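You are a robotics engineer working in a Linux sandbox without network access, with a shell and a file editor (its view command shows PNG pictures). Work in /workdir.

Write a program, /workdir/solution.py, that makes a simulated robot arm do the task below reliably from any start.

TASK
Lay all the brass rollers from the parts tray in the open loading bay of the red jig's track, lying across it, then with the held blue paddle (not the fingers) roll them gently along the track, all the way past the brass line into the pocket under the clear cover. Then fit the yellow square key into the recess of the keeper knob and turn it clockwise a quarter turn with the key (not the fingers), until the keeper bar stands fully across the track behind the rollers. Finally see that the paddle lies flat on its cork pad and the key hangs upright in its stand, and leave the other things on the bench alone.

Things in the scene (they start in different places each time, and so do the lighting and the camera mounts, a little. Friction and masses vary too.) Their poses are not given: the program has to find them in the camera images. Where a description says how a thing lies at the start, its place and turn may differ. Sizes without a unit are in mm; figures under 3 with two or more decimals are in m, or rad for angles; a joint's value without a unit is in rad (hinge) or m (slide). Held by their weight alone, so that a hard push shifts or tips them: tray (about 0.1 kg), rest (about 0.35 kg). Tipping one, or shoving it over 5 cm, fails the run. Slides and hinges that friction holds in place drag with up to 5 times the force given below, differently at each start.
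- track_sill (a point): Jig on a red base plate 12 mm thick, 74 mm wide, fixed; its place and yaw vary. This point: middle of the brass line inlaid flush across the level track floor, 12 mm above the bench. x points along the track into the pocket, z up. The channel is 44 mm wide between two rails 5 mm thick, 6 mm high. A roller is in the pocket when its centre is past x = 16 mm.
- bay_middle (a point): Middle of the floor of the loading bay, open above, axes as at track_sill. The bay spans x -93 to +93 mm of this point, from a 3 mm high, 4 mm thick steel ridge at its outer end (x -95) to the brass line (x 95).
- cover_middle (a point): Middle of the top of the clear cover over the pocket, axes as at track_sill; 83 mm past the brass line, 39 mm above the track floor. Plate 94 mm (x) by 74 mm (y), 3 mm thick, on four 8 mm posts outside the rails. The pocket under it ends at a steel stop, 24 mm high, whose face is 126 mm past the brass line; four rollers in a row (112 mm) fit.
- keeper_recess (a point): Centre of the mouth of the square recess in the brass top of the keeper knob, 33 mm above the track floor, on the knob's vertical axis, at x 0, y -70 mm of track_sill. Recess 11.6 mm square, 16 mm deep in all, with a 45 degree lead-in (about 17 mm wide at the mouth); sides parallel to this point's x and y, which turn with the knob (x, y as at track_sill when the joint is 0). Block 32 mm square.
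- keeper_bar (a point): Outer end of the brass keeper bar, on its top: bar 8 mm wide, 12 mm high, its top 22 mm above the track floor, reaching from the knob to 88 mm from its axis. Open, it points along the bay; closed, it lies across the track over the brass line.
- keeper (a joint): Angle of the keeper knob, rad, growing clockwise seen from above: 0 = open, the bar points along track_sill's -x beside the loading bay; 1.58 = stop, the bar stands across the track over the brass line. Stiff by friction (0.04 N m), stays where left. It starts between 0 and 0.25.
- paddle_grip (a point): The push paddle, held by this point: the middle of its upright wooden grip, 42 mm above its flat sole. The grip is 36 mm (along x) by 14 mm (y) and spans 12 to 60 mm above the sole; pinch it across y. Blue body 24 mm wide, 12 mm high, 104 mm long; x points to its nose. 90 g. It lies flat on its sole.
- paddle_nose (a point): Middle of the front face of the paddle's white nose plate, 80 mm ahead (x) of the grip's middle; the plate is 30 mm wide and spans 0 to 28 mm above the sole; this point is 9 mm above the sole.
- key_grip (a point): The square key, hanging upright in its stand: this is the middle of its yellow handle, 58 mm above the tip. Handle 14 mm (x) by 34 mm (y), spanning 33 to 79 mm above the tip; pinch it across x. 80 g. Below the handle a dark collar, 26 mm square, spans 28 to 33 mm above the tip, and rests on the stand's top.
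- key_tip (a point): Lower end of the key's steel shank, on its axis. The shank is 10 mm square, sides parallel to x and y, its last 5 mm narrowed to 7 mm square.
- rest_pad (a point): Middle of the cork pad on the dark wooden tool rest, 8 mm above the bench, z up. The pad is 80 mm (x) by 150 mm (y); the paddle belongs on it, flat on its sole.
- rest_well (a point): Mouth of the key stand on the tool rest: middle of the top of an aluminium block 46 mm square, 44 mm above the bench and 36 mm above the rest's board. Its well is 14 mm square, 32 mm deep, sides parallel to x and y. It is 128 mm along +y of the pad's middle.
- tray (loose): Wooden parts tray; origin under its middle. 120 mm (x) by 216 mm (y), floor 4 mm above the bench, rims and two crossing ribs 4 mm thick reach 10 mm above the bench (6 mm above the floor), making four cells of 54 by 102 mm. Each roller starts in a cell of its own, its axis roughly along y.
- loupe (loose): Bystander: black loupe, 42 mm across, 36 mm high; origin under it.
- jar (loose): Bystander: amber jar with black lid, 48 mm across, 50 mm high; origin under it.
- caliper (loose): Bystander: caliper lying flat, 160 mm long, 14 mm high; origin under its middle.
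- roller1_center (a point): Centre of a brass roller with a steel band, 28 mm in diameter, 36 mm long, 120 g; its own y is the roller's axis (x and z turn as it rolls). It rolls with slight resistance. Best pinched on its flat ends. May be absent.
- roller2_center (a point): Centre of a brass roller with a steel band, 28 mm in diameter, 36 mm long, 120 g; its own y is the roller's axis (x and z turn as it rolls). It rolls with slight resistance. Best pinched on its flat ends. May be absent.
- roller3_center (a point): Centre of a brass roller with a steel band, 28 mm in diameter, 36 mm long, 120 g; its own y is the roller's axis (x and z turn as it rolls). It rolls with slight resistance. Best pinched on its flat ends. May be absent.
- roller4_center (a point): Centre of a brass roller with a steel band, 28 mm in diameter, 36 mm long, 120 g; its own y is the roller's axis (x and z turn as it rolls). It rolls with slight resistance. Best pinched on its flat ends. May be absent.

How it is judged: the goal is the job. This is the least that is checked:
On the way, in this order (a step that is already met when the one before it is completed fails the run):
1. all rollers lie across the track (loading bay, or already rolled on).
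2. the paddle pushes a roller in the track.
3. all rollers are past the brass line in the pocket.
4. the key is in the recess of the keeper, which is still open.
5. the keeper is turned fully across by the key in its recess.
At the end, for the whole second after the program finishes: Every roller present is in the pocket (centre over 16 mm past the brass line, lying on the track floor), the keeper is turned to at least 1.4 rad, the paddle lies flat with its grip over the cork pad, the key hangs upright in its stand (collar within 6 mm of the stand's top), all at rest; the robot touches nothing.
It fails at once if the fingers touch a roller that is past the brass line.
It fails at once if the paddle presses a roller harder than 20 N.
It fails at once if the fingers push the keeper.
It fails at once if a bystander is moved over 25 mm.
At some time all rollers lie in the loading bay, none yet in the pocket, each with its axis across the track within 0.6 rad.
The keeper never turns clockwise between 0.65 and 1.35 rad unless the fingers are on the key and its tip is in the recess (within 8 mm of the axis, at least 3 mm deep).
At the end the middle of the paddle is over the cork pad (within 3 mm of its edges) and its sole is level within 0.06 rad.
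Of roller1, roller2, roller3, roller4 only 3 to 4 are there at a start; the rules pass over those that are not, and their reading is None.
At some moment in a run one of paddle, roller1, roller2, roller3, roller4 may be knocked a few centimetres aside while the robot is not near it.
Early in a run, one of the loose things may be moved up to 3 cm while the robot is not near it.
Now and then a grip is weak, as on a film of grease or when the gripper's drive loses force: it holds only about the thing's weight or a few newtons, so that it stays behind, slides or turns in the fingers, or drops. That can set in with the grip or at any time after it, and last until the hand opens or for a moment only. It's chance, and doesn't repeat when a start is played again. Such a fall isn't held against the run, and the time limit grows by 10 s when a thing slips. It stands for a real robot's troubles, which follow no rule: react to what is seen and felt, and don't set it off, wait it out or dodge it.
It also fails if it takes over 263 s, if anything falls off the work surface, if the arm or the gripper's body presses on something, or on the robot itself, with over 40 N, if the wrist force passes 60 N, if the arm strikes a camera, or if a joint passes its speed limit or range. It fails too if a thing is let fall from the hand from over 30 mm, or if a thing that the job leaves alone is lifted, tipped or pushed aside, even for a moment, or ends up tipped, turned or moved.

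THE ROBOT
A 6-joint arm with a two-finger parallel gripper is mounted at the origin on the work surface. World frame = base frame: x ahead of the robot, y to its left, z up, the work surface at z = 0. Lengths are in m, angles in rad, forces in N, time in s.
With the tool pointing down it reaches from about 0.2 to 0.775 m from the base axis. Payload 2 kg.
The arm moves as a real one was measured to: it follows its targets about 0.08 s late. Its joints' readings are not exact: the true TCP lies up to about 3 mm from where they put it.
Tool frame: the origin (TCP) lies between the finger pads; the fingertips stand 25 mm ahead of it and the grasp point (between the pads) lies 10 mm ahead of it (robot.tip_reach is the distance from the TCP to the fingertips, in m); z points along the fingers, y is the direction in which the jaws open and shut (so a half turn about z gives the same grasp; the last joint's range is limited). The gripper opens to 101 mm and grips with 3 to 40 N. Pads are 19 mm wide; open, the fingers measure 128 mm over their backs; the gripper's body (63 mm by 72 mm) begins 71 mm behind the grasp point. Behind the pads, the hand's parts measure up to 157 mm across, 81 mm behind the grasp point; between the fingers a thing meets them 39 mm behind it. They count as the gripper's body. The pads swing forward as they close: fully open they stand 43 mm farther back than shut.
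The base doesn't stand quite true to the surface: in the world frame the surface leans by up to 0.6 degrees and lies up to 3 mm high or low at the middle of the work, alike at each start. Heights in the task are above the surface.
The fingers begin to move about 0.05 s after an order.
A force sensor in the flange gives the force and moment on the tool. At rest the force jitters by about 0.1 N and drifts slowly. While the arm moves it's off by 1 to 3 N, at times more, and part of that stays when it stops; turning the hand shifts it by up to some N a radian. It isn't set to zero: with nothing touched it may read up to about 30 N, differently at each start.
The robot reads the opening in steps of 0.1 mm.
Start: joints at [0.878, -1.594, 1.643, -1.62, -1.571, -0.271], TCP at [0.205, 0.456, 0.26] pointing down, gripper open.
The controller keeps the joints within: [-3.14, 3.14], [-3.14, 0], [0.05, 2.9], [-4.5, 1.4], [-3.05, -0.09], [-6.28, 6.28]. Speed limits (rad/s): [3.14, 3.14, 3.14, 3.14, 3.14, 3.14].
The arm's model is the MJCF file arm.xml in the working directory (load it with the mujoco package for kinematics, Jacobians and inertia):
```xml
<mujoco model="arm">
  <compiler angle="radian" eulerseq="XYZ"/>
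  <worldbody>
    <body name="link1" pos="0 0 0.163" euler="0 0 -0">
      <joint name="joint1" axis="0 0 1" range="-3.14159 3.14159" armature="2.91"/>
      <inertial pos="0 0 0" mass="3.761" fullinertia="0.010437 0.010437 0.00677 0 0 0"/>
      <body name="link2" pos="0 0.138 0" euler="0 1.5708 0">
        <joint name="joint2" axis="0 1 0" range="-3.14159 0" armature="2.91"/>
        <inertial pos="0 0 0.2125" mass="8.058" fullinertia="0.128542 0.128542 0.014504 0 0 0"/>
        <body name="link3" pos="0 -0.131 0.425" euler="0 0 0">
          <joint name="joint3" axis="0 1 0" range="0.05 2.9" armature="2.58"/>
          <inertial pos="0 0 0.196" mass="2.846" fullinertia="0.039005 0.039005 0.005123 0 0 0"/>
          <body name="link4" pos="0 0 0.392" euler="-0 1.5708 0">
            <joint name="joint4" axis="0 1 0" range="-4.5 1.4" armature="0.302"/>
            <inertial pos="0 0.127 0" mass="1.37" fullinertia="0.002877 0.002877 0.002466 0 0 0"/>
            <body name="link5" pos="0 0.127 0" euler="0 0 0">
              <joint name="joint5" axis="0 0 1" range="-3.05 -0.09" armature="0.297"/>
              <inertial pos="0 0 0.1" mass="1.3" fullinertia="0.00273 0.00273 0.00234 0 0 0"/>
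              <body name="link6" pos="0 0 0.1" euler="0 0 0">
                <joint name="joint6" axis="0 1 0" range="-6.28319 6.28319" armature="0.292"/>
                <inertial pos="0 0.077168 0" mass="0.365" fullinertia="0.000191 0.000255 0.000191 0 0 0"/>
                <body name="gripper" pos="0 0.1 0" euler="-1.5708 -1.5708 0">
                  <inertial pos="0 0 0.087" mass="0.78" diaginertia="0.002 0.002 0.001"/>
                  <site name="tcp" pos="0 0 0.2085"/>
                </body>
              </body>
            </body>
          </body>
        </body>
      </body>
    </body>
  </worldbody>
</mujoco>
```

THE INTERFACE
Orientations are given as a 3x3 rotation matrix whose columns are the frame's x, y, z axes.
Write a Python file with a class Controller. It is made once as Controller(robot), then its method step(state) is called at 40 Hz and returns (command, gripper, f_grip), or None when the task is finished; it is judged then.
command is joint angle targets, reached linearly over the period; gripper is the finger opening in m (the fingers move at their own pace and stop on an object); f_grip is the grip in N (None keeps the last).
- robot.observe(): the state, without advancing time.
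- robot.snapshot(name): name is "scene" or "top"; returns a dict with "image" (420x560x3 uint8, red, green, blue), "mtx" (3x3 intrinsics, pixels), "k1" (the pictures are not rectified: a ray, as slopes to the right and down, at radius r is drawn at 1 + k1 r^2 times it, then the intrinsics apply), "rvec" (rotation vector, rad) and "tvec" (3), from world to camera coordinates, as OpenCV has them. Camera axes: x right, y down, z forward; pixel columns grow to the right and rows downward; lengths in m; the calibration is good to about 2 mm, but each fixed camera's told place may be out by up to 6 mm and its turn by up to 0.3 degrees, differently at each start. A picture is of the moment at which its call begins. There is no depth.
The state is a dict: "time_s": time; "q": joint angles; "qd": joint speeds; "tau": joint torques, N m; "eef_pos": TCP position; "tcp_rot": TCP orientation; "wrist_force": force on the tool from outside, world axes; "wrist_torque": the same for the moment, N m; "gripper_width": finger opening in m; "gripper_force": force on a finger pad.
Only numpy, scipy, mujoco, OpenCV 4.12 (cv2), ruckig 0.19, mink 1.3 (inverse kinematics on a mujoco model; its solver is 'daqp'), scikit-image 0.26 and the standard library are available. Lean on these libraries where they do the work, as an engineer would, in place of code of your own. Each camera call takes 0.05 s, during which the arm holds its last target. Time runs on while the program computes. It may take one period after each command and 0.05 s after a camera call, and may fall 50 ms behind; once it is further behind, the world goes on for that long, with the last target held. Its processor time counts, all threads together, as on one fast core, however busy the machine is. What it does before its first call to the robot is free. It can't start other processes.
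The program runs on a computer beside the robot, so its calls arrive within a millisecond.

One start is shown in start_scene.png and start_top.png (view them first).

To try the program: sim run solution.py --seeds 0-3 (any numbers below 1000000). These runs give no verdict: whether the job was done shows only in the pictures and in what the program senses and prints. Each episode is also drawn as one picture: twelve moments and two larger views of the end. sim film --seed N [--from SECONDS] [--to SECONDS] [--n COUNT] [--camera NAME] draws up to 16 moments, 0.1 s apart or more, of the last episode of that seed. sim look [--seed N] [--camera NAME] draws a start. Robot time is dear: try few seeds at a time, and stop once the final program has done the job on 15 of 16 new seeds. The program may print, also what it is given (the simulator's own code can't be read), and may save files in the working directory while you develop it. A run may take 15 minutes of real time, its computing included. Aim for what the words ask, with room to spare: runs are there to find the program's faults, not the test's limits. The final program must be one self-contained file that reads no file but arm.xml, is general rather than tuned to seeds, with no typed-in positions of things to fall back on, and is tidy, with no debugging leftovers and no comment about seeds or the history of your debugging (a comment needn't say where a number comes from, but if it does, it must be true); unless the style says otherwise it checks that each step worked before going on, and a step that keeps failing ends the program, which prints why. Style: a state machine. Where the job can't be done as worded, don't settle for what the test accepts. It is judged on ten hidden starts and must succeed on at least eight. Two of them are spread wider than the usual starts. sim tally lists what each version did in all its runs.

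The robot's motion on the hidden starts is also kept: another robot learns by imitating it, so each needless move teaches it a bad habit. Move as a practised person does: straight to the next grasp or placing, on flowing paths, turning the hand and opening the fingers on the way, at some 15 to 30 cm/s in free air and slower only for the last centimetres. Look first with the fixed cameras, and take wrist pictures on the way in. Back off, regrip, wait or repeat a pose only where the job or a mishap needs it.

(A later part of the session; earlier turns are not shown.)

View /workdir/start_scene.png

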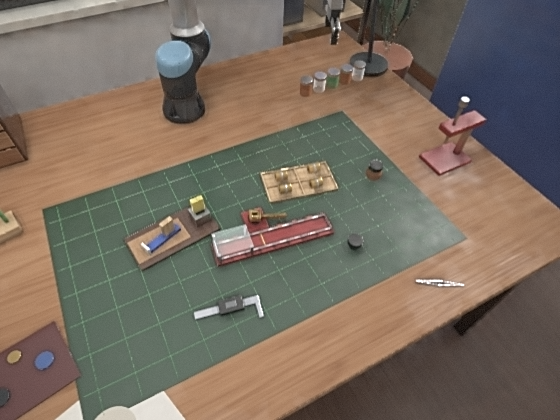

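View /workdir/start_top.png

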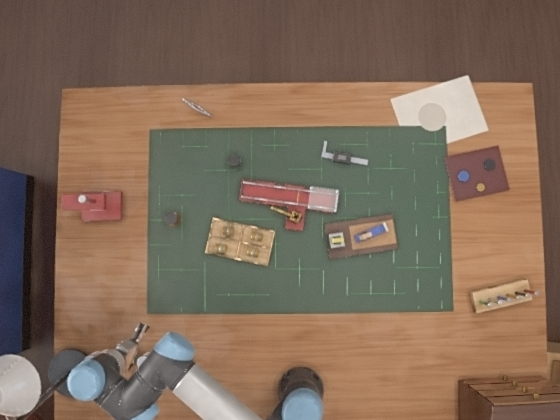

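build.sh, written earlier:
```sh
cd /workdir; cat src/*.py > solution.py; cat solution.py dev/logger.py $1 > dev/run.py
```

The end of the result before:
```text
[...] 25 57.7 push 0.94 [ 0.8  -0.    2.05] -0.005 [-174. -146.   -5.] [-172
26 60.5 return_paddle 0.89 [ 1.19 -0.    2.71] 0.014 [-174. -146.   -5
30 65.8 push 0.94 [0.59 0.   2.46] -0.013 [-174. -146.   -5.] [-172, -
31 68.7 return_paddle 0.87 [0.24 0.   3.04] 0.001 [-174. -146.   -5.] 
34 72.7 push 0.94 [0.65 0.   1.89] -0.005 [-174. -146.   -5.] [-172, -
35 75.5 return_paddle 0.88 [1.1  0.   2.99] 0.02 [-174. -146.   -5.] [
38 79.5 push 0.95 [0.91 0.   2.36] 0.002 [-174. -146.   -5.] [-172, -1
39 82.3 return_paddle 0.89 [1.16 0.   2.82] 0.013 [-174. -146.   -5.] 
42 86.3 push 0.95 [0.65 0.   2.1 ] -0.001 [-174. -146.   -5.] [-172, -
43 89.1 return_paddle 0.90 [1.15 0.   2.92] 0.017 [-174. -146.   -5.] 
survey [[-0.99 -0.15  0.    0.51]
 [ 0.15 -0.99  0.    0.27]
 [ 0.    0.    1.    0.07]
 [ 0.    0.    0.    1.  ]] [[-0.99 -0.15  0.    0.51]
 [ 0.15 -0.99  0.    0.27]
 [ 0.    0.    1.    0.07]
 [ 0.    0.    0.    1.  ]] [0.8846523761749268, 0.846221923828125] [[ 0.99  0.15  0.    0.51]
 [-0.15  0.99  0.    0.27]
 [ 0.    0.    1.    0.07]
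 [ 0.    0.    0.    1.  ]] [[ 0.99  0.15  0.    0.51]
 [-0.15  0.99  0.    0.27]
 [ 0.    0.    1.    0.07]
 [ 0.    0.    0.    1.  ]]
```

```bash
cd /workdir && sh dev/build.sh; wc -l src/* ; cat src/1_base.py
```

```bash
cd /workdir && cat src/2_scene.py
```

```bash
cd /workdir && head -c 29000 src/3_ctrl.py
```

```bash
cd /workdir && tail -c +29001 src/3_ctrl.py; cat dev/logger.py dev/util.py dev/util2.py dev/looks.py dev/build.sh; ls -la data
```

```text
  525 src/1_base.py
  521 src/2_scene.py
  660 src/3_ctrl.py
 1706 total
"""Loads the rollers into the jig, rolls them home with the paddle and closes the keeper with the key.

Things are found by drawing models of them and fitting the drawings to the two fixed cameras' pictures. The
cameras' told poses are corrected by watching the blue cap of the robot's own wrist. The job itself is a state
machine (Controller): each state does one step, checks it and names the next state.

Lengths are in m, except in the shapes, which are written in mm.
"""
from collections import Counter
from dataclasses import dataclass

import cv2
import mujoco
import numpy as np
from scipy.optimize import least_squares

cv2.setNumThreads(1)
MM = 1e-3
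DT = 0.025


# ---------------------------------------------------------------- frames

def pose(x=0.0, y=0.0, z=0.0, yaw=0.0):
    c, s = np.cos(yaw), np.sin(yaw)
    return np.array([[c, -s, 0, x], [s, c, 0, y], [0, 0, 1, z], [0, 0, 0, 1.0]])


def rigid(rotvec=(0, 0, 0), shift=(0, 0, 0)):
    T = np.eye(4)
    T[:3, :3] = cv2.Rodrigues(np.array(rotvec, float))[0]
    T[:3, 3] = shift
    return T


def inverse(T):
    out = np.eye(4)
    out[:3, :3] = T[:3, :3].T
    out[:3, 3] = -T[:3, :3].T @ T[:3, 3]
    return out


def apply(T, points):
    return np.asarray(points, float) @ T[:3, :3].T + T[:3, 3]


def heading(T, axis=0):
    return np.arctan2(T[1, axis], T[0, axis])


def wrap(angle, period=2 * np.pi):
    return (angle + period / 2) % period - period / 2


def nudged(T, dx, dy, turn=0.0, dz=0.0):
    """T shifted, and turned about the vertical through its origin."""
    out = pose(yaw=turn) @ T
    out[:3, 3] = T[:3, 3] + (dx, dy, dz)
    return out


def apart(A, B):
    """Distance between two poses along the bench."""
    return np.linalg.norm(A[:2, 3] - B[:2, 3])


# The cell's calibration, fitted to fingertip touches of the bench and to pictures of the wrist: the errors of the
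# joints' readings, and the bench's lean and height. All poses are in the bench frame, whose z = 0 is the surface.
JOINT_OFFSETS = np.array([2.9, 1.9, 2.2, 1.4, -5.1, 0.0]) * 1e-3
BENCH = rigid((-0.00314, 0.01074, 0), (0, 0, 0.0029))


# ---------------------------------------------------------------- shapes

RED, STEEL, BRASS, PINK = (175, 80, 80), (190, 180, 180), (170, 138, 85), (180, 145, 145)
WOOD, CORK, WALNUT, BLUE = (195, 160, 120), (185, 145, 110), (105, 80, 70), (80, 95, 175)
WHITE, YELLOW, DARK, GREY = (225, 222, 218), (205, 195, 100), (60, 58, 56), (170, 168, 165)
SKY, MAT, BLUE_ON_CORK = (140, 180, 205), (85, 110, 90), (130, 120, 150)


def luma_chroma(rgb):
    """Colours as brightness, redness and blueness (Y, Cr, Cb)."""
    matrix = np.float32([[0.299, 0.5, -0.169], [0.587, -0.419, -0.331], [0.114, -0.081, 0.5]])
    return np.asarray(rgb, np.float32) @ matrix


class Part:
    """A convex solid between two like rings of corners. Parts of a higher layer are drawn later."""

    def __init__(self, ring0, ring1, colour, layer=0, ends=True):
        n = len(ring0)
        self.corners = np.vstack([ring0, ring1]) * MM
        self.faces = [np.array([i, (i + 1) % n, n + (i + 1) % n, n + i]) for i in range(n)]
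        if ends:
            self.faces += [np.arange(n), np.arange(n, 2 * n)]
        self.colour, self.layer = colour, layer


def oblong(x0, x1, y0, y1, z):
    return np.array([(x0, y0, z), (x1, y0, z), (x1, y1, z), (x0, y1, z)], float)


def circle(radius, z, sides, slant=0.0):
    a = (np.arange(sides) + 0.5) * 2 * np.pi / sides
    r = radius * 2 / (1 + np.cos(np.pi / sides))
    return np.c_[r * np.cos(a), r * np.sin(a), z + slant * np.sin(a)]


def box(x0, x1, y0, y1, z0, z1, colour, layer=0):
    return Part(oblong(x0, x1, y0, y1, z0), oblong(x0, x1, y0, y1, z1), colour, layer)


def drum(radius, half_length, colour, layer, ends=True):
    """A cylinder along y."""
    return Part(*(circle(radius, y, 12)[:, [0, 2, 1]] for y in (-half_length, half_length)), colour, layer, ends)


class Shape:
    """A rigid set of parts. A plain shape is drawn in one colour, as a silhouette."""

    def __init__(self, *parts, plain=False):
        owner = np.array([k for k, p in enumerate(parts) for _ in p.faces])
        first = np.cumsum([0] + [len(p.corners) for p in parts])
        self.corners = np.vstack([p.corners for p in parts])
        self.faces = [f + i for p, i in zip(parts, first) for f in p.faces]
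        self.boxes = [(p.corners.min(0), p.corners.max(0)) for p in parts]
        self.labels = np.arange(len(self.faces)) * (not plain)
        self.centres = np.array([p.corners.mean(0) for p in parts])[owner]
        self.layers = np.array([p.layer for p in parts])[owner]
        self.colours = luma_chroma([p.colour for p in parts])[owner]
        self.middles = np.array([self.corners[f].mean(0) for f in self.faces])
        normals = np.array([np.cross(*(self.corners[f[1:3]] - self.corners[f[0]])) for f in self.faces])
        self.normals = normals * np.sign((normals * (self.middles - self.centres)).sum(1))[:, None]


# Origins: jig at track_sill, keeper on its axis at floor height, rest at rest_pad, tray under its middle,
# roller at its centre, paddle and key at their grip points, cap at the TCP.
JIG = Shape(box(-30, 30, -111, -37, -12, 0, RED, -1), box(-196, 134, -37, 37, -12, 0, RED),
            box(-2, 2, -22, 22, -0.1, 0, BRASS, 1), box(-192, -188, -22, 22, 0, 3, STEEL, 2),
            box(36, 130, -37, 37, 38.9, 39, PINK, 2), box(-192, 126, 22, 27, 0, 6, STEEL, 3),
            box(-192, 126, -27, -22, 0, 6, STEEL, 3), box(126, 134, -27, 27, 0, 24, STEEL, 4))
KEEPER = Shape(box(-88, -16, -4, 4, 10, 22, BRASS, 6), box(-16, 16, -16, 16, 10, 33, BRASS, 6),
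               box(-6.5, 6.5, -6.5, 6.5, 32.9, 33, DARK, 7))
REST = Shape(box(-60, 60, -77, 157, -8, -1, WALNUT), box(-40, 40, -75, 75, -1, 0, CORK, 1),
             box(-23, 23, 105, 151, 0, 36, GREY, 2))
TRAY = Shape(box(-60, 60, -108, 108, 0, 10, WOOD), box(-56, 56, -104, 104, 9.9, 10, WOOD, 1))
ROLLER = Shape(drum(14, 18, BRASS, 0), drum(14.1, 3, STEEL, 1, ends=False))
PADDLE_FOOT = box(-30, 74, -12, 12, -42, -30, BLUE, 4), box(74, 80, -15, 15, -42, -14, WHITE, 5)
PADDLE_GRIP = box(-18, 18, -7, 7, -30, 18, WOOD, 5)
PADDLE, FOOT, GRIP = Shape(*PADDLE_FOOT, PADDLE_GRIP), Shape(*PADDLE_FOOT), Shape(PADDLE_GRIP)
KEY_HANDLE, KEY_COLLAR = box(-7, 7, -17, 17, -25, 21, YELLOW, 5), box(-13, 13, -13, 13, -30, -25, DARK, 4)
KEY = Shape(box(-5, 5, -5, 5, -58, -30, STEEL, 4), KEY_COLLAR, KEY_HANDLE)
SEATED_KEY = Shape(KEY_COLLAR, KEY_HANDLE)
CAP = Shape(Part(circle(39, 327, 16, -16), circle(36, 353, 16), SKY),
            Part(circle(36, 353, 16), circle(30.5, 360, 16), SKY), plain=True)

KNOB = pose(0, -0.070)          # the keeper's axis, from the jig
WELL = pose(0, 0.128, 0.066)    # the key hanging in its stand, from the rest
MOUTH = pose(z=0.091)           # the key with its tip at the recess's mouth, from the keeper
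RECESS_DEPTH, WELL_DEPTH = 0.016, 0.028  # how far the key's tip goes in
RADIUS = 0.014                  # of a roller
NOSE, SOLE = 0.080, 0.042       # of the paddle, ahead of and below its grip
KEEPER_STOP = 1.58


@dataclass(frozen=True)
class Kind:
    """A kind of thing that the robot picks up."""
    name: str
    shape: Shape
    axis: int           # the axis that the jaws should close along
    widths: tuple       # along each axis, where it is pinched
    depth: float        # how far the fingertips reach past its origin
    force: float
    colour: tuple = ()  # the colour that tells it from everything else
    tint: object = None  # how much a (redness, blueness) looks like that colour, from 0 to 1


A_ROLLER = Kind("roller", ROLLER, 1, (0.028, 0.036, 0.028), 0.005, 20)
THE_PADDLE = Kind("paddle", PADDLE, 1, (0.036, 0.014), 0.015, 35, BLUE,
                  lambda r, b: np.clip(np.minimum(b - 2, 2 * b + r) / 20, 0, 1))
THE_KEY = Kind("key", KEY, 0, (0.014, 0.034), 0.015, 40, YELLOW,
               lambda r, b: np.clip(np.minimum(-b - r - 6, -b - 12) / 14, 0, 1))


# ---------------------------------------------------------------- the robot

def tip_reach(width):
    """How far the fingertips stand ahead of the TCP: the pads swing on 55 mm links."""
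    return np.sqrt(0.055 ** 2 - (np.clip(width, 0, 0.101) / 2 + 0.0033) ** 2) - 0.0299


def hand_pose(h):
    """The hand's frame (at the TCP, z away from the fingers, y along the jaws) from x, y, z, yaw and pitch."""
    return pose(*h[:4]) @ rigid((0, h[4], 0))


def hand_values(T, yaw_near):
    """The inverse of hand_pose, for level jaws."""
    yaw = yaw_near + wrap(heading(T, 1) - np.pi / 2 - yaw_near)
    return np.r_[T[:3, 3], yaw, np.arctan2(-T[2, 0], T[2, 2])]


def gripper(width):
    """The gripper's silhouette: body, links and pads."""
    w, tip = width / MM / 2, -tip_reach(width) / MM
    parts = [box(-18, 18, -37, 37, 70, 200, GREY)]
    for s in (1, -1):
        parts += [Part(oblong(-12, 12, s * w, s * (w + 22), tip + 27), oblong(-12, 12, 0, s * 26, 80), GREY),
                  box(-9.5, 9.5, s * w, s * (w + 9), tip, tip + 32, GREY)]
    return Shape(*parts, plain=True)


def hand_points(opening):
    """Points over the outside of the fingers and the gripper's body, in the hand's frame."""
    w, tip = opening / 2, -tip_reach(opening)
    rings = [(0.0095, (w, w + 0.006, w + 0.012), tip + z) for z in (0, 0.012)]
    rings += [(0.012, (w + 0.005, w + 0.014, w + 0.022), tip + z) for z in (0.026, 0.04, 0.055)]
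    rings += [(0.031, (0, 0.018, 0.036), z) for z in (0.061, 0.09, 0.13)]
    return np.array([(x, side * y, z) for half, ys, z in rings for x in (-half, 0, half) for y in ys for side in (1, -1)])


class Arm:
    """Kinematics in the bench frame."""

    TOOL = np.diag([1.0, -1.0, -1.0, 1.0])
    CAP_PLACE = pose(0.0004, -0.0034, 0.0078)
    # Capsules that cover the links: body, two ends in its frame, radius.
    CAPSULES = (("link1", (0, 0, -0.16), (0, 0, 0.03), 0.07), ("link2", (0, -0.1, 0), (0, 0.03, 0), 0.07),
                ("link2", (0, 0, 0), (0, 0, 0.425), 0.06), ("link2", (0, 0.03, 0.425), (0, -0.14, 0.425), 0.07),
                ("link3", (0, 0, 0), (0, 0, 0.392), 0.043), ("link4", (0, -0.035, 0), (0, 0.127, 0), 0.045),
                ("link5", (0, 0, -0.035), (0, 0, 0.1), 0.045), ("link6", (0, -0.035, 0), (0, 0.1, 0), 0.045))

    def __init__(self):
        self.model = mujoco.MjModel.from_xml_path("arm.xml")
        self.data = mujoco.MjData(self.model)

    def hand(self, q):
        self.data.qpos[:] = q + JOINT_OFFSETS
        mujoco.mj_kinematics(self.model, self.data)
        T = np.eye(4)
        T[:3, :3], T[:3, 3] = self.data.site_xmat[0].reshape(3, 3), self.data.site_xpos[0]
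        return inverse(BENCH) @ T @ self.TOOL

    def link(self, name):
        """A link's frame at the joint angles last given to hand()."""
        T, body = np.eye(4), self.data.body(name)
        T[:3, :3], T[:3, 3] = body.xmat.reshape(3, 3), body.xpos
        return inverse(BENCH) @ T

    def cap(self, q):
        T = self.hand(q)
        x, y, z = self.link("link5")[:3, :3].T
        T[:3, :3] = np.c_[x, z, -y]
        return T @ self.CAP_PLACE

    def solve(self, q, goal):
        """Joint angles near q that put the hand at the goal, or None if there are none within the joints' ranges."""
        q, J = np.array(q), np.zeros((6, 6))
        for _ in range(30):
            T = self.hand(q)
            error = np.array([goal[:3, 3] - T[:3, 3], cv2.Rodrigues(goal[:3, :3] @ T[:3, :3].T)[0].ravel()])
            if np.abs(error).max() < 2e-5:
                low, high = self.model.jnt_range.T
                return q if np.all((q > low + 0.03) & (q < high - 0.03)) else None
            mujoco.mj_comPos(self.model, self.data)
            mujoco.mj_jacSite(self.model, self.data, J[:3], J[3:], 0)
            change = np.linalg.solve(J.T @ J + 1e-6 * np.eye(6), J.T @ (error @ BENCH[:3, :3].T).ravel())
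            q += change * min(1.0, 0.4 / np.abs(change).max())
        return None


# ---------------------------------------------------------------- pictures

class Camera:
    """A fixed camera: its told pose, and a correction to it (turn and shift)."""

    def __init__(self, shot):
        self.told = rigid(shot["rvec"], shot["tvec"]) @ BENCH
        mtx = np.asarray(shot["mtx"])
        self.focal, self.centre, self.k1 = mtx.diagonal()[:2], mtx[:2, 2], shot["k1"]
        self.size = shot["image"].shape[1::-1]
        self.correct(np.zeros(6))

    def correct(self, correction):
        self.T = rigid(correction[:3], correction[3:]) @ self.told
        self.place = inverse(self.T)[:3, 3]

    def project(self, points):
        p = apply(self.T, points)
        slope = p[..., :2] / p[..., 2:]
        return slope * (1 + self.k1 * (slope ** 2).sum(-1, keepdims=True)) * self.focal + self.centre

    def point_at(self, pixel, height):
        """The point at this height that is drawn at the pixel."""
        slope = drawn = (pixel - self.centre) / self.focal
        for _ in range(5):
            slope = drawn / (1 + self.k1 * slope @ slope)
        ray = np.r_[slope, 1] @ self.T[:3, :3]
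        return self.place + ray * (height - self.place[2]) / ray[2]


def draw(camera, items, window, fine=4):
    """Draws (shape, pose) items into a window of the picture, with fine subpixels to the pixel.
    Each face gets its own number; the background is 0."""
    x0, y0, x1, y1 = window
    canvas = np.zeros(((y1 - y0) * fine, (x1 - x0) * fine), np.uint8)
    polygons, number = [], 1
    for shape, T in items:
        eye = (camera.place - T[:3, 3]) @ T[:3, :3]
        uv = (camera.project(apply(T, shape.corners)) - (x0 - 0.5, y0 - 0.5)) * fine - 0.5
        uv = np.rint(uv * 16).astype(np.int32)
        facing = np.flatnonzero(((eye - shape.middles) * shape.normals).sum(1) > 0)
        order = shape.layers[facing] - np.linalg.norm(shape.centres[facing] - eye, axis=1)
        labels = shape.labels[facing] + number
        polygons += zip(order.tolist(), labels.tolist(), (uv[shape.faces[i]] for i in facing))
        number += len(shape.faces)
    for _, label, polygon in sorted(polygons, key=lambda p: p[0]):
        cv2.fillConvexPoly(canvas, polygon, label, cv2.LINE_8, 4)
    return canvas


def blur(image, sigma):
    return cv2.GaussianBlur(image, (0, 0), sigma, borderType=cv2.BORDER_REPLICATE).reshape(image.shape)


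def outline(camera, items):
    return (draw(camera, items, (0, 0, *camera.size), 1) > 0).astype(np.uint8)


class Sight:
    """Which pixels of a camera the robot leaves free."""

    def __init__(self, camera, arm, q, width):
        self.camera, self.hand, self.width = camera, arm.hand(q), width
        robot = outline(camera, [(gripper(width), self.hand)])
        for name, *ends, radius in arm.CAPSULES:
            ends = apply(arm.link(name), ends)
            thickness = 2 * radius * camera.focal[0] / apply(camera.T, ends)[:, 2].min()
            cv2.line(robot, *camera.project(ends).round().astype(int).tolist(), 1, int(thickness) + 1)
        self.free = 1 - cv2.dilate(robot, np.ones((3, 3)))

    def around(self, point, radius):
        """The square of pixels that covers this radius around the point."""
        u, v = self.camera.project(point).round().astype(int)
        r = int(radius * self.camera.focal[0] / np.linalg.norm(point - self.camera.place)) + 1
        return np.s_[max(v - r, 0):v + r + 1, max(u - r, 0):u + r + 1]

    def shows(self, point, radius):
        square = self.free[self.around(point, radius)]
        return bool(square.size and square.all())


class View(Sight):
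    """One picture: raw holds it as brightness, redness and blueness, and image the same, less sharpened."""

    def __init__(self, camera, rgb, arm, q, width):
        super().__init__(camera, arm, q, width)
        self.raw = luma_chroma(rgb)
        self.image = np.dstack([blur(self.raw[..., 0], 0.7), self.raw[..., 1:]])

    def sample(self, layer, points):
        """A layer of this picture, read at a grid of points."""
        return cv2.remap(layer, self.camera.project(points).astype(np.float32), None, cv2.INTER_LINEAR)


def grid(xs, ys, z):
    x, y = np.meshgrid(xs, ys)
    return np.dstack([x, y, np.full_like(x, z)])


# ---------------------------------------------------------------- fitting drawings to pictures

# Channels, how blurred they are in the pictures (pixels), and their weight.
LUMA, CHROMA = (slice(0, 1), 0.85, 1.0), (slice(1, 3), 1.4, 2.5)


class Comparison:
    """Compares a drawing with one picture. The lighting is unknown, so each face's colour is fitted and the
    background is filled in from around the outline."""

    FINE = 4

    def __init__(self, view, items, soften, mask, channels):
        self.camera, self.soften, self.channels = view.camera, soften, channels
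        uv = np.vstack([self.camera.project(apply(T, shape.corners)) for shape, T in items])
        size, margin = self.camera.size, 7 + 2 * soften
        low = np.clip(uv.min(0) - margin, 0, np.subtract(size, 2)).astype(int)
        high = np.clip(uv.max(0) + margin, low + 2, size).astype(int)
        self.window = (*low, *high)
        crop = np.s_[low[1]:high[1], low[0]:high[0]]
        self.image = blur(view.image[crop], soften) if soften else view.image[crop]
        self.free = mask(view)[crop].astype(np.float32)
        self.nominal = np.vstack([np.zeros((1, 3), np.float32)] + [shape.colours for shape, _ in items])
        self.trust = np.ones(self.free.size, np.float32)

    def coverage(self, items):
        """The numbers of the faces in view (the background first), and the share of each pixel that each covers."""
        labels = draw(self.camera, items, self.window, self.FINE)
        h, w = self.free.shape
        faces = np.r_[0, 1 + np.flatnonzero(np.bincount(labels.ravel(), minlength=2)[1:])]
        index = np.zeros(256, np.int64)
        index[faces] = np.arange(len(faces))
        pixel = (np.arange(h * self.FINE) // self.FINE * w)[:, None] + np.arange(w * self.FINE) // self.FINE
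        cover = np.bincount((pixel * len(faces) + index[labels]).ravel(), minlength=h * w * len(faces))
        return faces, cover.reshape(h, w, -1).astype(np.float32) / self.FINE ** 2

    def match(self, items):
        """Fits the colours for this pose of the model and returns the weighted residuals."""
        faces, cover = self.coverage(items)
        self.used = np.flatnonzero((blur(1 - cover[..., 0], 1.3 + self.soften) > 0.03) & (self.free > 0))
        self.weight = self.trust[self.used, None]
        self.palette = np.zeros((256, 4), np.float32)
        self.palette[0, 3] = 1
        self.background = np.zeros_like(self.image)
        self.solvers, residuals, bare = [], [], []
        for part, sigma, gain in self.channels:
            image, soft = self.image[..., part], blur(cover, np.hypot(sigma, self.soften))
            outside = soft[..., :1] ** 16 * self.free[..., None] + 1e-9
            around = np.dstack([image * outside, outside])
            around = blur(around, 1.5 + self.soften) + 0.02 * blur(around, 5)
            background = self.background[..., part] = around[..., :-1] / around[..., -1:]
            A = self.pixels(soft)[:, 1:] * self.weight
            b = self.pixels(image - soft[..., :1] * background) * self.weight
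            prior = 0.15 * gain ** 2
            solver = np.linalg.inv(A.T @ A + prior * np.eye(A.shape[1], dtype=np.float32))
            colours = solver @ (A.T @ b + prior * self.nominal[faces[1:], part])
            self.palette[faces[1:], part] = colours
            self.solvers.append((A, solver))
            residuals.append((b - A @ colours) * gain)
            bare.append(self.pixels(image - background) * gain)
        residuals = np.hstack(residuals)
        errors = ((residuals / self.weight) ** 2).sum(1)
        self.explained = float((np.hstack(bare) ** 2).sum() - errors.sum())
        self.trust = np.ones_like(self.trust)
        self.trust[self.used] = (1 + errors / 18 ** 2) ** -0.5
        return residuals.ravel()

    def pixels(self, layers):
        return layers.reshape(self.free.size, -1)[self.used]

    def paint(self, items):
        fine = cv2.LUT(cv2.merge([draw(self.camera, items, self.window, self.FINE)] * 4), self.palette[None])
        return cv2.resize(fine, self.free.shape[::-1], interpolation=cv2.INTER_AREA)

    def slope(self, ahead, behind):
        """The change in the drawing between two poses, less what a change of colours would explain."""
        change, columns = (self.paint(ahead) - self.paint(behind)) / 2, []
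        change = change[..., :3] + change[..., 3:] * self.background
        for (part, sigma, gain), (A, solver) in zip(self.channels, self.solvers):
            d = self.pixels(blur(np.ascontiguousarray(change[..., part]), np.hypot(sigma, self.soften))) * self.weight
            columns.append((d - A @ (solver @ (A.T @ d))) * gain)
        return np.hstack(columns).ravel()


FROM_FAR, FROM_NEAR, FROM_CLOSE = (3, 3, 1.5, 1.5, 0, 0, 0), (1.5, 1.5, 0, 0, 0), (0, 0, 0)


def fit(views, model, steps, blurs, mask=lambda view: view.free, channels=(LUMA, CHROMA)):
    """Gauss-Newton fit of model(parameters) -> items to the views, from zero, with one round for each blur.
    steps holds for each parameter a change that moves the drawing by about half a pixel.
    Returns the parameters and how much of the pictures' contrast the drawing explains."""
    p, level = np.zeros(len(steps)), None
    for soften in blurs:
        items = model(p)
        if soften != level:
            comparisons, level = [Comparison(v, items, soften, mask, channels) for v in views], soften
        probes = [(model(p + d), model(p - d)) for d in np.diag(steps)]
        H, g = 30 * np.eye(len(p)), np.zeros(len(p))
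        for comparison in comparisons:
            residuals = comparison.match(items)
            J = np.array([comparison.slope(*pair) for pair in probes])
            H += J @ J.T
            g += J @ residuals
        p = p + np.clip(1.3 * np.linalg.solve(H, g), -3 - 2 * soften, 3 + 2 * soften) * steps
    return p, sum(c.explained for c in comparisons)


def fit_flat(views, shape, T, blurs, context=()):
    """Fits a thing's place and turn on the bench."""
    steps = (1.5 * MM, 1.5 * MM, 2 * MM / np.linalg.norm(shape.corners, axis=1).max())
    p, explained = fit(views, lambda p: [(shape, nudged(T, *p)), *context], steps, blurs)
    return nudged(T, *p), explained


class Template:
    """Finds a large thing anywhere in reach by correlating plan drawings of it with the top view."""

    CELL = 0.008
    WEIGHTS = np.float32([1, 2.5, 2.5])
    place = np.array([0, 0, 1e3])  # with project(), a camera that draws plans

    def __init__(self, items, height):
        self.height, self.plans = height, []
        self.half = 3 + int(max(np.linalg.norm(apply(T, s.corners)[:, :2], axis=1).max() for s, T in items) / self.CELL)
        size = (2 * self.half + 1,) * 2
        palette = np.vstack([luma_chroma([MAT])] + [shape.colours for shape, _ in items]) * self.WEIGHTS
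        for yaw in np.arange(36) * np.pi / 18:
            labels = draw(self, [(shape, pose(yaw=yaw) @ T) for shape, T in items], (0, 0, *size))
            plan = cv2.resize(palette[labels], size, interpolation=cv2.INTER_AREA)
            inside = cv2.resize(np.float32(labels > 0), size, interpolation=cv2.INTER_AREA) > 0
            mask = cv2.dilate(np.float32(inside), np.ones((3, 3)))
            plan = (plan - plan[mask > 0].mean(0)) * mask[..., None]
            self.plans.append((yaw, plan / np.linalg.norm(plan), mask))

    def project(self, points):
        return points[..., :2] / self.CELL + self.half

    def find(self, view):
        """The best match's correlation and pose."""
        border = self.half * self.CELL
        points = grid(np.arange(0.25 - border, 0.82 + border, self.CELL),
                      np.arange(-0.45 - border, 0.45 + border, self.CELL), self.height)
        image = view.sample(view.image, points) * self.WEIGHTS
        moments, matches = np.dstack([image, (image ** 2).sum(2)]), []
        inner = np.s_[self.half:-self.half, self.half:-self.half]
        for yaw, plan, mask in self.plans:
            sums, n = cv2.filter2D(moments, -1, mask)[inner], mask.sum()
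            spread = sums[..., 3] - (sums[..., :3] ** 2).sum(2) / n + 100 * n
            _, score, _, (j, i) = cv2.minMaxLoc(cv2.matchTemplate(image, plan, cv2.TM_CCORR) / np.sqrt(spread))
            matches.append((score, *points[inner][i, j], yaw))
        score, *values = max(matches)
        return score, pose(*values)
```

```text
# ---------------------------------------------------------------- telling things by their looks

class RollerPattern:
    """Scores places and turns in the top view for a lying roller: two yellow halves either side of a grey band."""

    CELL, HALF = 0.003, 9
    YAWS = np.arange(12) * np.pi / 12
    ALONG, ACROSS = (0, 7, 14, 22), (0, 6, 12, 19)
    # Weights of brightness, redness and blueness at those distances (mm) from the centre, fitted to labelled pictures.
    WEIGHTS = np.array([
        [[.12, .01, .18, -.17], [.33, -.26, -.39, .45], [.23, -.23, -.28, .12], [-.15, -.19, .01, .22]],
        [[-.91, -.92, -.55, -.41], [-.19, -.10, .15, -.07], [.47, .61, .77, .30], [-.07, .17, .57, .20]],
        [[.50, .78, 1.05, 1.17], [-.77, -.50, 0, .71], [-1.5, -1.35, -.82, .31], [-.04, -.12, -.09, .68]]])

    def __init__(self):
        x, y = np.meshgrid(*[np.arange(-self.HALF, self.HALF + 1) * self.CELL / MM] * 2)
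        weights = self.WEIGHTS - self.WEIGHTS.mean((1, 2), keepdims=True)
        self.kernels = []
        for yaw in self.YAWS:
            across, along = abs(x * np.cos(yaw) + y * np.sin(yaw)), abs(y * np.cos(yaw) - x * np.sin(yaw))
            spots = np.array([[np.exp(-((across - a) / 3.5) ** 2 - ((along - b) / 4) ** 2) for a in self.ACROSS]
                              for b in self.ALONG])
            spots /= spots.sum((2, 3), keepdims=True)
            self.kernels.append(np.float32(np.einsum("cij,ijuv->uvc", weights, spots)))

    def scores(self, view, centre, reach):
        """The points within reach of the centre, their colours, and their scores for each turn."""
        xs, ys = (c + np.arange(-n, n + 1) * self.CELL
                  for c, n in zip(centre, np.int32(np.divide(reach, self.CELL)) + self.HALF))
        points = grid(xs, ys, centre[2])
        image = view.sample(view.raw, points)
        inner = np.s_[self.HALF:-self.HALF, self.HALF:-self.HALF]
        return points[inner], image[inner], np.array([cv2.matchTemplate(image, k, cv2.TM_CCORR) for k in self.kernels])

    def peak(self, points, scores):
        """The place and turn that the scores, those of one roller, centre on."""
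        weights = np.exp(6 * (scores - scores.max()))
        weights /= weights.sum()
        return np.einsum("kij,ijc->c", weights, points), np.angle(weights.sum((1, 2)) @ np.exp(2j * self.YAWS)) / 2


def brassiness(image):
    """High on brass, low on the red jig, the rest's board and the green mat."""
    return -image[..., 2] - 0.4 * image[..., 1]


def row_of_rollers(filled, most):
    """The centres of the rollers that best cover a profile (1 on a roller, 0 off it), with one sample to the mm."""
    gain = np.convolve(filled - 0.5, np.ones(28), "valid") - 1
    best = [(0.0, ())] * (len(gain) + 28)  # for each length of the profile, the best row within it
    for _ in range(most):
        fewer, best = best, best[:28]
        for i, g in enumerate(gain):
            best.append(max(best[-1], fewer[i + 28], (fewer[i][0] + g, fewer[i][1] + (i + 14,))))
    return list(best[-1][1])


def tinted(kind, image):
    """How much each pixel looks like the thing's telling colour, however bright it is."""
    scale = 140 / (image[..., 0] + 20)
    return kind.tint(image[..., 1] * scale, image[..., 2] * scale)


def likeness(view, kind, T):
    """How well the thing's telling colour, drawn at T, agrees with the picture, from 0 to 1."""
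    rows, columns = view.around(T[:3, 3], 0.1)
    image, free = view.image[rows, columns], view.free[rows, columns]
    window = (columns.start, rows.start, columns.start + free.shape[1], rows.start + free.shape[0])
    coloured = np.zeros(256, np.float32)
    coloured[1:len(kind.shape.faces) + 1] = np.abs(kind.shape.colours - luma_chroma(kind.colour)).sum(1) < 1
    drawn = coloured[draw(view.camera, [(kind.shape, T)], window, 2)]
    drawn = cv2.resize(drawn, free.shape[::-1], interpolation=cv2.INTER_AREA)
    seen = tinted(kind, image) * free * (blur(drawn, 3) > 0.02)
    drawn = blur(drawn, 1.2) * free
    return float((drawn * seen).sum() / np.sqrt((drawn ** 2).sum() * (seen ** 2).sum() + 1))


def fit_free(views, shape, T):
    """Fits all six freedoms of a pose to two views."""
    def moved(p):
        return rigid(shift=T[:3, 3] + p[:3]) @ rigid(p[3:]) @ rigid(shift=-T[:3, 3]) @ T

    p, explained = fit(views, lambda p: [(shape, moved(p))], (1.5 * MM,) * 3 + (0.04,) * 3, FROM_NEAR + FROM_CLOSE)
    return moved(p), explained


# ---------------------------------------------------------------- what is where

class Failure(Exception):
    """The job can't go on."""


@dataclass(eq=False)
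class LooseRoller:
    """A roller outside the track, with squares of the pictures that it was found in."""
    T: np.ndarray
    looks: dict
    sure: bool = True


class Scene:
    """What the robot believes about the bench, kept up to date from the cameras."""

    ANCHORS = {"jig": [(-0.15, 0, 0), (0.1, 0, 0), (0, -0.07, 0.02)],
               "rest": [(0, -0.04, 0), (0, 0.128, 0.03)], "tray": [(0, -0.08, 0.01), (0, 0.08, 0.01)]}
    TRACK = np.arange(-188, 126) * MM

    def __init__(self, arm):
        self.arm = arm
        paddle_smear = Shape(box(-16, 16, -50, 50, 0, 1, BLUE_ON_CORK, 3))
        self.templates = {"jig": Template([(JIG, pose()), (KEEPER, KNOB @ pose(yaw=-0.12))], 0.012),
                          "rest": Template([(REST, pose()), (SEATED_KEY, WELL), (paddle_smear, pose())], 0.008),
                          "tray": Template([(TRAY, pose())], 0.0)}
        self.pattern = RollerPattern()
        self.cameras, self.views, self.first_views = {}, {}, {}
        self.cap_sightings, self.fixture_sightings, self.first_poses = [], [], {}
        self.calibration = np.zeros(21)  # corrections: six for each camera, three for each fixture
        self.jig = self.rest = self.tray = self.paddle = self.key = self.q = None
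        self.rest_shift = pose()
        self.keeper = 0.0
        self.count, self.loose, self.track = 0, [], []

    def update(self, shots, q, width):
        self.q = q
        for name, shot in shots.items():
            camera = self.cameras.setdefault(name, Camera(shot))
            self.views[name] = View(camera, shot["image"], self.arm, q, width)

    def showing(self, T, points, radius):
        """The views in which the robot hides nothing around these points of the frame T."""
        return [view for view in self.views.values() if all(view.shows(p, radius) for p in apply(T, points))]

    # -- calibration

    def sight_cap(self):
        """Notes where each camera draws the wrist's cap."""
        T = self.arm.cap(self.q)
        middle = apply(T, (0, 0, 0.35))
        for name, view in self.views.items():
            camera = view.camera
            pixel, across = camera.project(middle), camera.T[:2, :3]
            if min(*pixel, *(camera.size - pixel)) < 30:
                continue
            p, _ = fit([view], lambda p: [(CAP, rigid(shift=p @ across) @ T)], (1.2 * MM,) * 2,
                       FROM_FAR if len(self.cap_sightings) < 3 else FROM_CLOSE,
                       mask=lambda v: np.ones_like(v.free), channels=(CHROMA,))
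            self.cap_sightings.append((name, middle, camera.project(middle + p @ across)))

    def calibrate(self):
        """Corrects both cameras so that they agree with the arm on the cap and with each other on the fixtures."""
        self.sight_cap()
        caps = {name: [np.array(column) for column in zip(*(s[1:] for s in self.cap_sightings if s[0] == name))]
                for name in self.cameras}

        def placed(x):
            for camera, correction in zip(self.cameras.values(), x[:12].reshape(2, 6)):
                camera.correct(correction)
            return {name: nudged(T, *p) for (name, T), p in zip(self.first_poses.items(), x[12:].reshape(3, 3))}

        def residuals(x):
            poses = placed(x)
            out = [x[:12] / np.tile([0.0015] * 3 + [0.003] * 3, 2)]
            for name, thing, pixels in self.fixture_sightings:
                drawn = self.cameras[name].project(apply(poses[thing], self.ANCHORS[thing]))
                out.append((drawn - pixels).ravel() / 0.17)
            for name, sightings in caps.items():
                if sightings:
                    out.append((self.cameras[name].project(sightings[0]) - sightings[1]).ravel() / 0.25)
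            return np.concatenate(out)

        top = self.cameras["top"]
        things = [self.tray, self.paddle, self.key, *(roller.T for roller in self.loose)]
        pixels = [top.project(T[:3, 3]) for T in things]
        self.calibration = least_squares(residuals, self.calibration, loss="soft_l1", f_scale=2.0, x_scale=0.003,
                                         max_nfev=6, ftol=1e-3).x
        poses = placed(self.calibration)
        self.jig, self.rest = poses["jig"], poses["rest"] @ self.rest_shift
        for T, pixel in zip(things, pixels):
            T[:3, 3] = top.point_at(pixel, T[2, 3])

    # -- the fixtures

    def discover(self):
        """Finds everything in the first pair of pictures."""
        top = self.views["top"]
        self.first_views = dict(self.views)
        for name, shape in (("jig", JIG), ("rest", REST), ("tray", TRAY)):
            setattr(self, name, self.find_fixture(name, shape))
        self.key = self.rest @ WELL
        self.paddle = self.search(THE_PADDLE, [top], upright=True)
        if self.paddle is None:
            raise Failure("the paddle is not to be seen")
        self.read_keeper([top])
        for name in self.ANCHORS:
            for camera, view in self.views.items():
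                T = self.fit_fixture(name, [view], FROM_NEAR if view is top else FROM_FAR)
                self.fixture_sightings.append((camera, name, view.camera.project(apply(T, self.ANCHORS[name]))))
                self.first_poses.setdefault(name, T)
        self.calibrate()
        self.key = self.rest @ WELL
        self.read_keeper([top])
        self.loose = self.rollers_in_tray(4)
        self.count = len(self.loose)
        if self.count < 3:
            raise Failure(f"only {self.count} rollers are to be seen in the tray")

    def find_fixture(self, name, shape):
        score, T = self.templates[name].find(self.views["top"])
        if score < 0.4:
            raise Failure(f"the {name} is not to be seen")
        return fit_flat([self.views["top"]], shape, T, FROM_FAR[:5])[0]

    def fit_fixture(self, name, views, blurs):
        T = getattr(self, name)
        parts = {"jig": [(JIG, pose()), (KEEPER, KNOB @ pose(yaw=-self.keeper))], "tray": [(TRAY, pose())],
                 "rest": [(REST, pose()), (SEATED_KEY, WELL), (PADDLE, inverse(self.rest) @ self.paddle)]}[name]
        p, _ = fit(views, lambda p: [(shape, nudged(T, *p) @ U) for shape, U in parts], (1.5 * MM, 1.5 * MM, 0.012), blurs)
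        return nudged(T, *p)

    def follow_tray(self):
        """Takes note if the tray has been shifted."""
        views = [max(self.views.values(), key=lambda v: v.free[v.around(self.tray[:3, 3], 0.11)].mean())]
        if apart(fit_flat(views, TRAY, self.tray, (3,))[0], self.tray) > 0.002:
            self.tray, _ = fit_flat(views, TRAY, self.tray, (5, 5, 3, 3, 3, 1.5, 0, 0))

    def follow_rest(self):
        """Takes note if the rest, with the key in it, has been shifted."""
        views = self.showing(self.rest @ WELL, [(0, 0, -0.02)], 0.03)
        if views:
            T = self.fit_fixture("rest", views, FROM_FAR)
            if apart(T @ WELL, self.rest @ WELL) > 0.003:
                shift = inverse(self.rest) @ T
                self.key = T @ inverse(self.rest) @ self.key
                self.rest_shift, self.rest = self.rest_shift @ shift, T

    def knob(self, angle=None):
        return self.jig @ KNOB @ pose(yaw=-(self.keeper if angle is None else angle))

    def read_keeper(self, views=None):
        """Finds the direction in which brass leaves the knob, and then fits the keeper's angle."""
        views = views or self.showing(self.knob(), [(-0.04, 0, 0.02), (-0.07, 0, 0.02)], 0.006)
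        if not views:
            return
        angles = np.arange(-0.05, 1.66, 0.04)
        rays = np.array([apply(self.knob(a), [(-r, 0, 0.02) for r in np.arange(0.027, 0.047, 0.003)]) for a in angles])
        guess = angles[sum(brassiness(v.sample(v.image, rays)).mean(1) for v in views).argmax()]
        views = views[:1]
        p, _ = fit(views, lambda p: [(JIG, self.jig), (KEEPER, self.knob(guess + p[0]))], (0.02,), FROM_NEAR)
        self.keeper = float(np.clip(guess + p[0], 0, KEEPER_STOP))

    def floor_at(self, point):
        x, y, _ = apply(inverse(self.jig), point)
        if (-0.196 < x < 0.134 and abs(y) < 0.037) or (abs(x) < 0.03 and -0.111 < y < 0):
            return 0.012
        x, y, _ = apply(inverse(self.rest), point)
        if abs(x) < 0.06 and -0.077 < y < 0.157:
            return 0.008
        x, y, _ = apply(inverse(self.tray), point)
        return 0.004 if abs(x) < 0.06 and abs(y) < 0.108 else 0.0

    def blocked_behind_bay(self, tail):
        """Whether anything but the green mat shows between the jig's outer end and this x."""
        top, xs = self.views["top"], np.arange(tail - 0.012, -0.21, 0.003)
        if not len(xs):
            return False
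        points = apply(self.jig, grid(xs, np.arange(-0.021, 0.022, 0.003), 0.02))
        return bool((top.sample(top.image, points)[..., 1] > -3).sum() > 5)

    # -- rollers in the track

    def track_hue(self, view):
        points = apply(self.jig, grid(self.TRACK, (-0.01, -0.006, 0.006, 0.01), 0.02))
        colour = view.sample(view.image, points).mean(0)
        return np.arctan2(-colour[:, 2], colour[:, 1])

    def track_places(self, name):
        """Where along the track this camera sees rollers, or None if the robot is in the way."""
        view = self.views[name]
        if not view.sample(view.free, apply(self.jig, grid(self.TRACK[::5], (-0.012, 0.012), 0.02))).all():
            return None
        floor = np.median(self.track_hue(self.first_views[name]))
        return self.TRACK[row_of_rollers(np.clip((self.track_hue(view) - floor) / 0.55, 0, 1), self.count)]

    def read_track(self):
        """Updates the rollers in the track (poses from the jig) if the top camera sees all of it."""
        top, places = self.views["top"], self.track_places("top")
        if places is None:
            return False
        self.track = [pose(x, 0, RADIUS) for x in places]
        for k, local in enumerate(self.track):
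            if local[0, 3] < 0:
                T = self.jig @ local
                neighbours = [(ROLLER, self.jig @ U) for U in self.track if 0 < apart(U, local) < 0.045]
                seen, explained = fit_flat([top], ROLLER, T, FROM_CLOSE[:2], neighbours)
                points, _, scores = self.pattern.scores(top, T[:3, 3], (0.004, 0.004))
                yaw = self.pattern.peak(points, scores / 15)[1]
                if abs(wrap(yaw - heading(T), np.pi)) > 0.35:
                    askew, better = fit_flat([top], ROLLER, pose(*T[:3, 3], yaw), FROM_CLOSE * 2, neighbours)
                    seen = askew if better > explained else seen
                seen = inverse(self.jig) @ seen
                self.track[k] = pose(local[0, 3], seen[1, 3], RADIUS, wrap(heading(seen), np.pi))
        return True

    def crooked(self):
        """The rollers in the bay that lie askew or on a rail, and that the fingers may still touch."""
        return [T for T in self.track if T[0, 3] < -0.016 and (abs(T[1, 3]) > 0.008 or abs(heading(T)) > 0.4)]

    def pocketed(self, places=None):
        places = [T[0, 3] for T in self.track] if places is None else places
        return len(places) >= self.count and min(places) > (0.016 if self.keeper > 1.4 else 0.021)

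    def free_slot(self):
        """A place along the bay for one more roller."""
        slots = np.r_[-45:-171:-1, -44:-21] * MM
        room = np.min([np.abs(slots - T[0, 3]) for T in self.track] + [np.full_like(slots, 0.0335)], axis=0)
        return slots[room.argmax()]

    # -- rollers elsewhere

    def loose_roller(self, T):
        squares = {name: view.around(T[:3, 3], 0.02) for name, view in self.views.items() if view.shows(T[:3, 3], 0.02)}
        return LooseRoller(T, {name: (square, self.views[name].image[square][..., 0]) for name, square in squares.items()})

    def sameness(self, roller):
        """How nearly a camera sees the roller as it did before, up to 1."""
        return max((np.corrcoef(self.views[name].image[square][..., 0].ravel(), before.ravel())[0, 1]
                    for name, (square, before) in roller.looks.items() if self.views[name].free[square].mean() > 0.95),
                   default=0.0)

    def rollers_in_tray(self, most):
        """The rollers that the top view shows in the tray."""
        top = self.views["top"]
        reach = np.abs(apply(self.tray, TRAY.corners) - self.tray[:3, 3]).max(0)[:2]
        points, image, scores = self.pattern.scores(top, np.r_[self.tray[:2, 3], 0.022], reach)
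        allowed = np.all(np.abs(apply(inverse(self.tray), points)[..., :2]) < (0.05, 0.098), axis=-1)
        allowed &= top.sample(cv2.erode(top.free, np.ones((13, 13))), points) > 0
        if not allowed.any():
            return []
        scores *= allowed * 10 / np.median(image[..., 0][allowed])
        found, least = [], max(1.9, 0.6 * scores.max())
        while len(found) < most and scores.max() > least:
            _, i, j = np.unravel_index(scores.argmax(), scores.shape)
            distance = np.linalg.norm(points - points[i, j], axis=-1)
            point, yaw = self.pattern.peak(points, scores * (distance < 0.015))
            scores *= distance > 0.026
            rough = pose(*top.camera.point_at(top.camera.project(point), 0.004 + RADIUS), yaw)
            T, _ = fit_flat(self.showing(rough, [(0, 0, 0)], 0.015), ROLLER, rough, FROM_CLOSE)
            # The fit tends to take in the roller's shadow, so the pattern has an equal say across the axis.
            found.append(self.loose_roller(T @ pose((inverse(T) @ rough)[0, 3] / 2)))
        return found

    def stray_rollers(self, most):
        """Rollers that have turned up outside the tray and the track: new patches of brass in the top view."""
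        top, first = self.views["top"], self.first_views["top"]
        points = grid(np.arange(0.18, 0.9, 0.003), np.arange(-0.6, 0.6, 0.003), 0.02)
        known = [(KEEPER, self.knob()), (TRAY, self.tray), (KEY, self.key), (PADDLE, self.paddle)]
        known += [(ROLLER, T) for T in self.roller_poses()]
        allowed = top.free & first.free & (1 - cv2.dilate(outline(top.camera, known), np.ones((3, 3))))
        now, before = (view.sample(view.image, points) for view in (top, first))
        change = np.linalg.norm(now[..., 1:] - before[..., 1:], axis=-1)
        hue = np.arctan2(-now[..., 2], now[..., 1])
        brass = (change > 7) & (now[..., 2] < -10) & (hue > 0.7) & (hue < 1.5) & (top.sample(allowed, points) > 0)
        x, y, _ = np.moveaxis(apply(inverse(self.jig), points), -1, 0)
        brass &= ~((x > -0.02) & (x < 0.134) & (abs(y) < 0.027))  # the fingers may not touch a roller there
        brass = cv2.morphologyEx(np.uint8(brass), cv2.MORPH_CLOSE, np.ones((3, 3)))
        _, labels, stats, _ = cv2.connectedComponentsWithStats(cv2.morphologyEx(brass, cv2.MORPH_OPEN, np.ones((4, 4))))
        areas = stats[:, cv2.CC_STAT_AREA] * 9
        found = []
        for k in [k for k in np.argsort(-areas) if 330 < areas[k] < 2000][:most]:
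            x, y, _ = point = points[labels == k].mean(0)
            floor, views = self.floor_at(point), self.showing(pose(*point), [(0, 0, 0)], 0.015) or [top]
            guesses = [pose(x, y, floor + RADIUS, yaw) for yaw in np.arange(4) * np.pi / 4]
            guesses.append(pose(x, y, floor + 0.018) @ rigid((np.pi / 2, 0, 0)))
            T, _ = max((fit_flat(views, ROLLER, T, FROM_NEAR + (0,)) for T in guesses), key=lambda r: r[1])
            found.append(self.loose_roller(T))
        return found

    def read_loose(self, everywhere=False):
        """Updates the rollers outside the track. Those that the top view doesn't show are remembered."""
        top, wanted = self.views["top"], self.count - len(self.track)
        sameness = [self.sameness(roller) for roller in self.loose]
        for roller, same in zip(self.loose, sameness):
            roller.sure = same > 0.8
        if len(self.loose) == wanted and min(sameness, default=1) > 0.92:
            return
        self.follow_tray()
        remembered, self.loose = self.loose, self.rollers_in_tray(wanted)
        for roller in sorted(remembered, key=lambda r: not r.sure):
            is_new = all(apart(roller.T, other.T) > 0.02 for other in self.loose)
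            if is_new and len(self.loose) < wanted and (roller.sure or not top.shows(roller.T[:3, 3], 0.025)):
                self.loose.append(roller)
        if everywhere and self.missing() > 0:
            self.loose += self.stray_rollers(self.missing())

    def missing(self):
        return self.count - len(self.track) - len(self.loose)

    def roller_poses(self):
        return [self.jig @ T for T in self.track] + [roller.T for roller in self.loose]

    # -- the paddle and the key

    def key_seats(self):
        """The key's poses in its stand and in the recess."""
        return self.rest @ WELL, self.knob() @ MOUTH @ pose(z=-RECESS_DEPTH)

    def key_in(self, seat):
        return np.linalg.norm(self.key[:3, 3] - seat[:3, 3]) < 0.008 and self.key[2, 2] > 0.98

    def key_home(self):
        return self.key_in(self.key_seats()[0])

    def paddle_home(self):
        corners = apply(inverse(self.rest) @ self.paddle, PADDLE.corners)
        return self.paddle[2, 2] > 0.99 and np.all(np.abs(corners[:, :2]) < (0.042, 0.077))

    def locate(self, kind):
        """Brings the paddle's or the key's pose up to date. Returns False if these pictures don't show it."""
        T = getattr(self, kind.name)
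        views = self.showing(T, [(0, 0, 0)] if kind is THE_KEY else [(0.03, 0, -0.03), (0.07, 0, -0.03)], 0.012)
        if views and kind is THE_PADDLE:
            T, _ = fit_flat(views, PADDLE, T, FROM_NEAR)
        if not views or min(likeness(view, kind, T) for view in views) < 0.72:
            T = self.search(kind, list(self.views.values()))
        if T is not None:
            setattr(self, kind.name, T)
        return T is not None

    def patch(self, view, kind):
        """The pixels of the largest patch of the thing's colour on the bench, unless the robot hides part of it."""
        coloured = np.uint8(tinted(kind, view.image) > 0.5) & view.free
        _, labels, stats, centres = cv2.connectedComponentsWithStats(coloured)
        for k in 1 + np.argsort(-stats[1:, cv2.CC_STAT_AREA]):
            x, y, _ = view.camera.point_at(centres[k], 0.04)
            if 0.18 < x < 0.88 and abs(y) < 0.53 and stats[k, cv2.CC_STAT_AREA] > 12:
                whole = view.free[cv2.dilate(np.uint8(labels == k), np.ones((5, 5))) > 0].all()
                return np.argwhere(labels == k)[:, ::-1] if whole else None
        return None

    def search(self, kind, views, upright=False):
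        """Looks for the paddle or the key anywhere, in each of the ways it can lie. Returns its pose or None."""
        patches = [(view, self.patch(view, kind)) for view in views]
        patches = [(view, pixels) for view, pixels in patches if pixels is not None]
        if not patches:
            return None
        views, (view, pixels) = [view for view, _ in patches], patches[0]
        if kind is THE_KEY:
            seats = [seat @ pose(yaw=turn) for seat in self.key_seats() for turn in (0, np.pi / 2)]
            seat = max(seats, key=lambda T: sum(likeness(v, kind, T) for v in views))
            if min(likeness(v, kind, seat) for v in views) > 0.7:
                return seat
            middle, lies = (0, 0, -0.002), [(rigid((0, np.pi / 2 + 0.13, 0)), 0.010), (rigid((np.pi / 2, 0, 0)), 0.017)]
        else:
            middle, lies = (0.035, 0, -0.036), [(pose(), SOLE)]
            lies += [] if upright else [(rigid((side * np.pi / 2, 0, 0)), 0.012) for side in (1, -1)]
        points = np.array([view.camera.point_at(pixel, 0.018) for pixel in pixels])
        centre = points.mean(0)
        axis = np.linalg.svd(points - centre, full_matrices=False)[2][0]
        fits = []
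        for lie, height in lies:
            for turn in np.arange(0, 2 * np.pi, np.pi / 4 if kind is THE_KEY else np.pi):
                T = pose(yaw=np.arctan2(axis[1], axis[0]) + turn) @ lie
                T[:3, 3] = np.r_[(centre - apply(T, middle))[:2], self.floor_at(centre) + height]
                fits.append(fit_flat(views, kind.shape, T, FROM_FAR if kind is THE_PADDLE else FROM_NEAR))
        fits.sort(key=lambda r: -r[1])
        T = fits[0][0]
        if len(views) == 2:
            free, explained = max((fit_free(views, kind.shape, T) for T, _ in fits[:2]), key=lambda r: r[1])
            T = free if explained > 1.05 * fits[0][1] else T
        return T if min(likeness(v, kind, T) for v in views) > 0.7 else None

    def in_hand(self, kind, grasp):
        """The held thing's pose in the hand as the scene camera sees it: grasp, unless it has slid or swung."""
        view = self.views["scene"]
        pad = -tip_reach(view.width) + 0.012

        def slipped(dx, dz, swing):
            return rigid((0, swing, 0), (0, 0, pad)) @ pose(dx, 0, dz - pad) @ grasp

        def agreement(slip):
            return likeness(view, kind, view.hand @ slipped(*slip))

        swings = np.arange(-1.2, 1.21, 0.15) if kind is THE_PADDLE else (0,)
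        slip = np.zeros(3)
        if agreement(slip) < 0.85:
            best = max(((0, dz, swing) for dz in np.arange(0, -0.031, -0.003) for swing in swings), key=agreement)
            slip = np.array(best) if agreement(best) > max(agreement(slip) + 0.08, 0.7) else slip
        if kind is THE_PADDLE:
            mask = view.free & (1 - outline(view.camera, [(GRIP, view.hand @ slipped(*slip))]))
            slip = slip + fit([view], lambda p: [(FOOT, view.hand @ slipped(*slip + p))], (1.5 * MM, 1.5 * MM, 0.03),
                              FROM_NEAR, mask=lambda _: mask)[0]
        return slipped(*slip) if abs(slip[0]) > 0.004 or slip[1] < -0.0035 or abs(slip[2]) > 0.06 else grasp

    # -- room to move

    def height_near(self, points, held):
        """The height of the tallest thing near any of these points; the cover and the jar count everywhere."""
        height = 0.051
        for kind in (THE_KEY, THE_PADDLE):
            corners = apply(getattr(self, kind.name), kind.shape.corners)
            corners = corners[corners[:, 2] > height]
            if kind is not held and len(corners):
                if np.linalg.norm(points[:, None, :2] - corners[:, :2], axis=-1).min() < 0.035:
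                    height = corners[:, 2].max()
        return height

    def clearance(self, points, thing):
        """How near the points come to the bench or to anything on it but the thing at this pose."""
        items = [(JIG, self.jig), (KEEPER, self.knob()), (REST, self.rest), (TRAY, self.tray), (KEY, self.key),
                 (PADDLE, self.paddle)] + [(ROLLER, T) for T in self.roller_poses()]
        least = points[:, 2].min()
        for shape, T in items:
            if np.abs(T - thing).max() > 0.002:
                local = apply(inverse(T), points)
                for low, high in shape.boxes:
                    outside = np.maximum(low - local, local - high)
                    gap = np.linalg.norm(np.maximum(outside, 0), axis=1) + np.minimum(outside.max(1), 0)
                    least = min(least, gap.min() - 0.002 * (shape is KEEPER))
        return least
```

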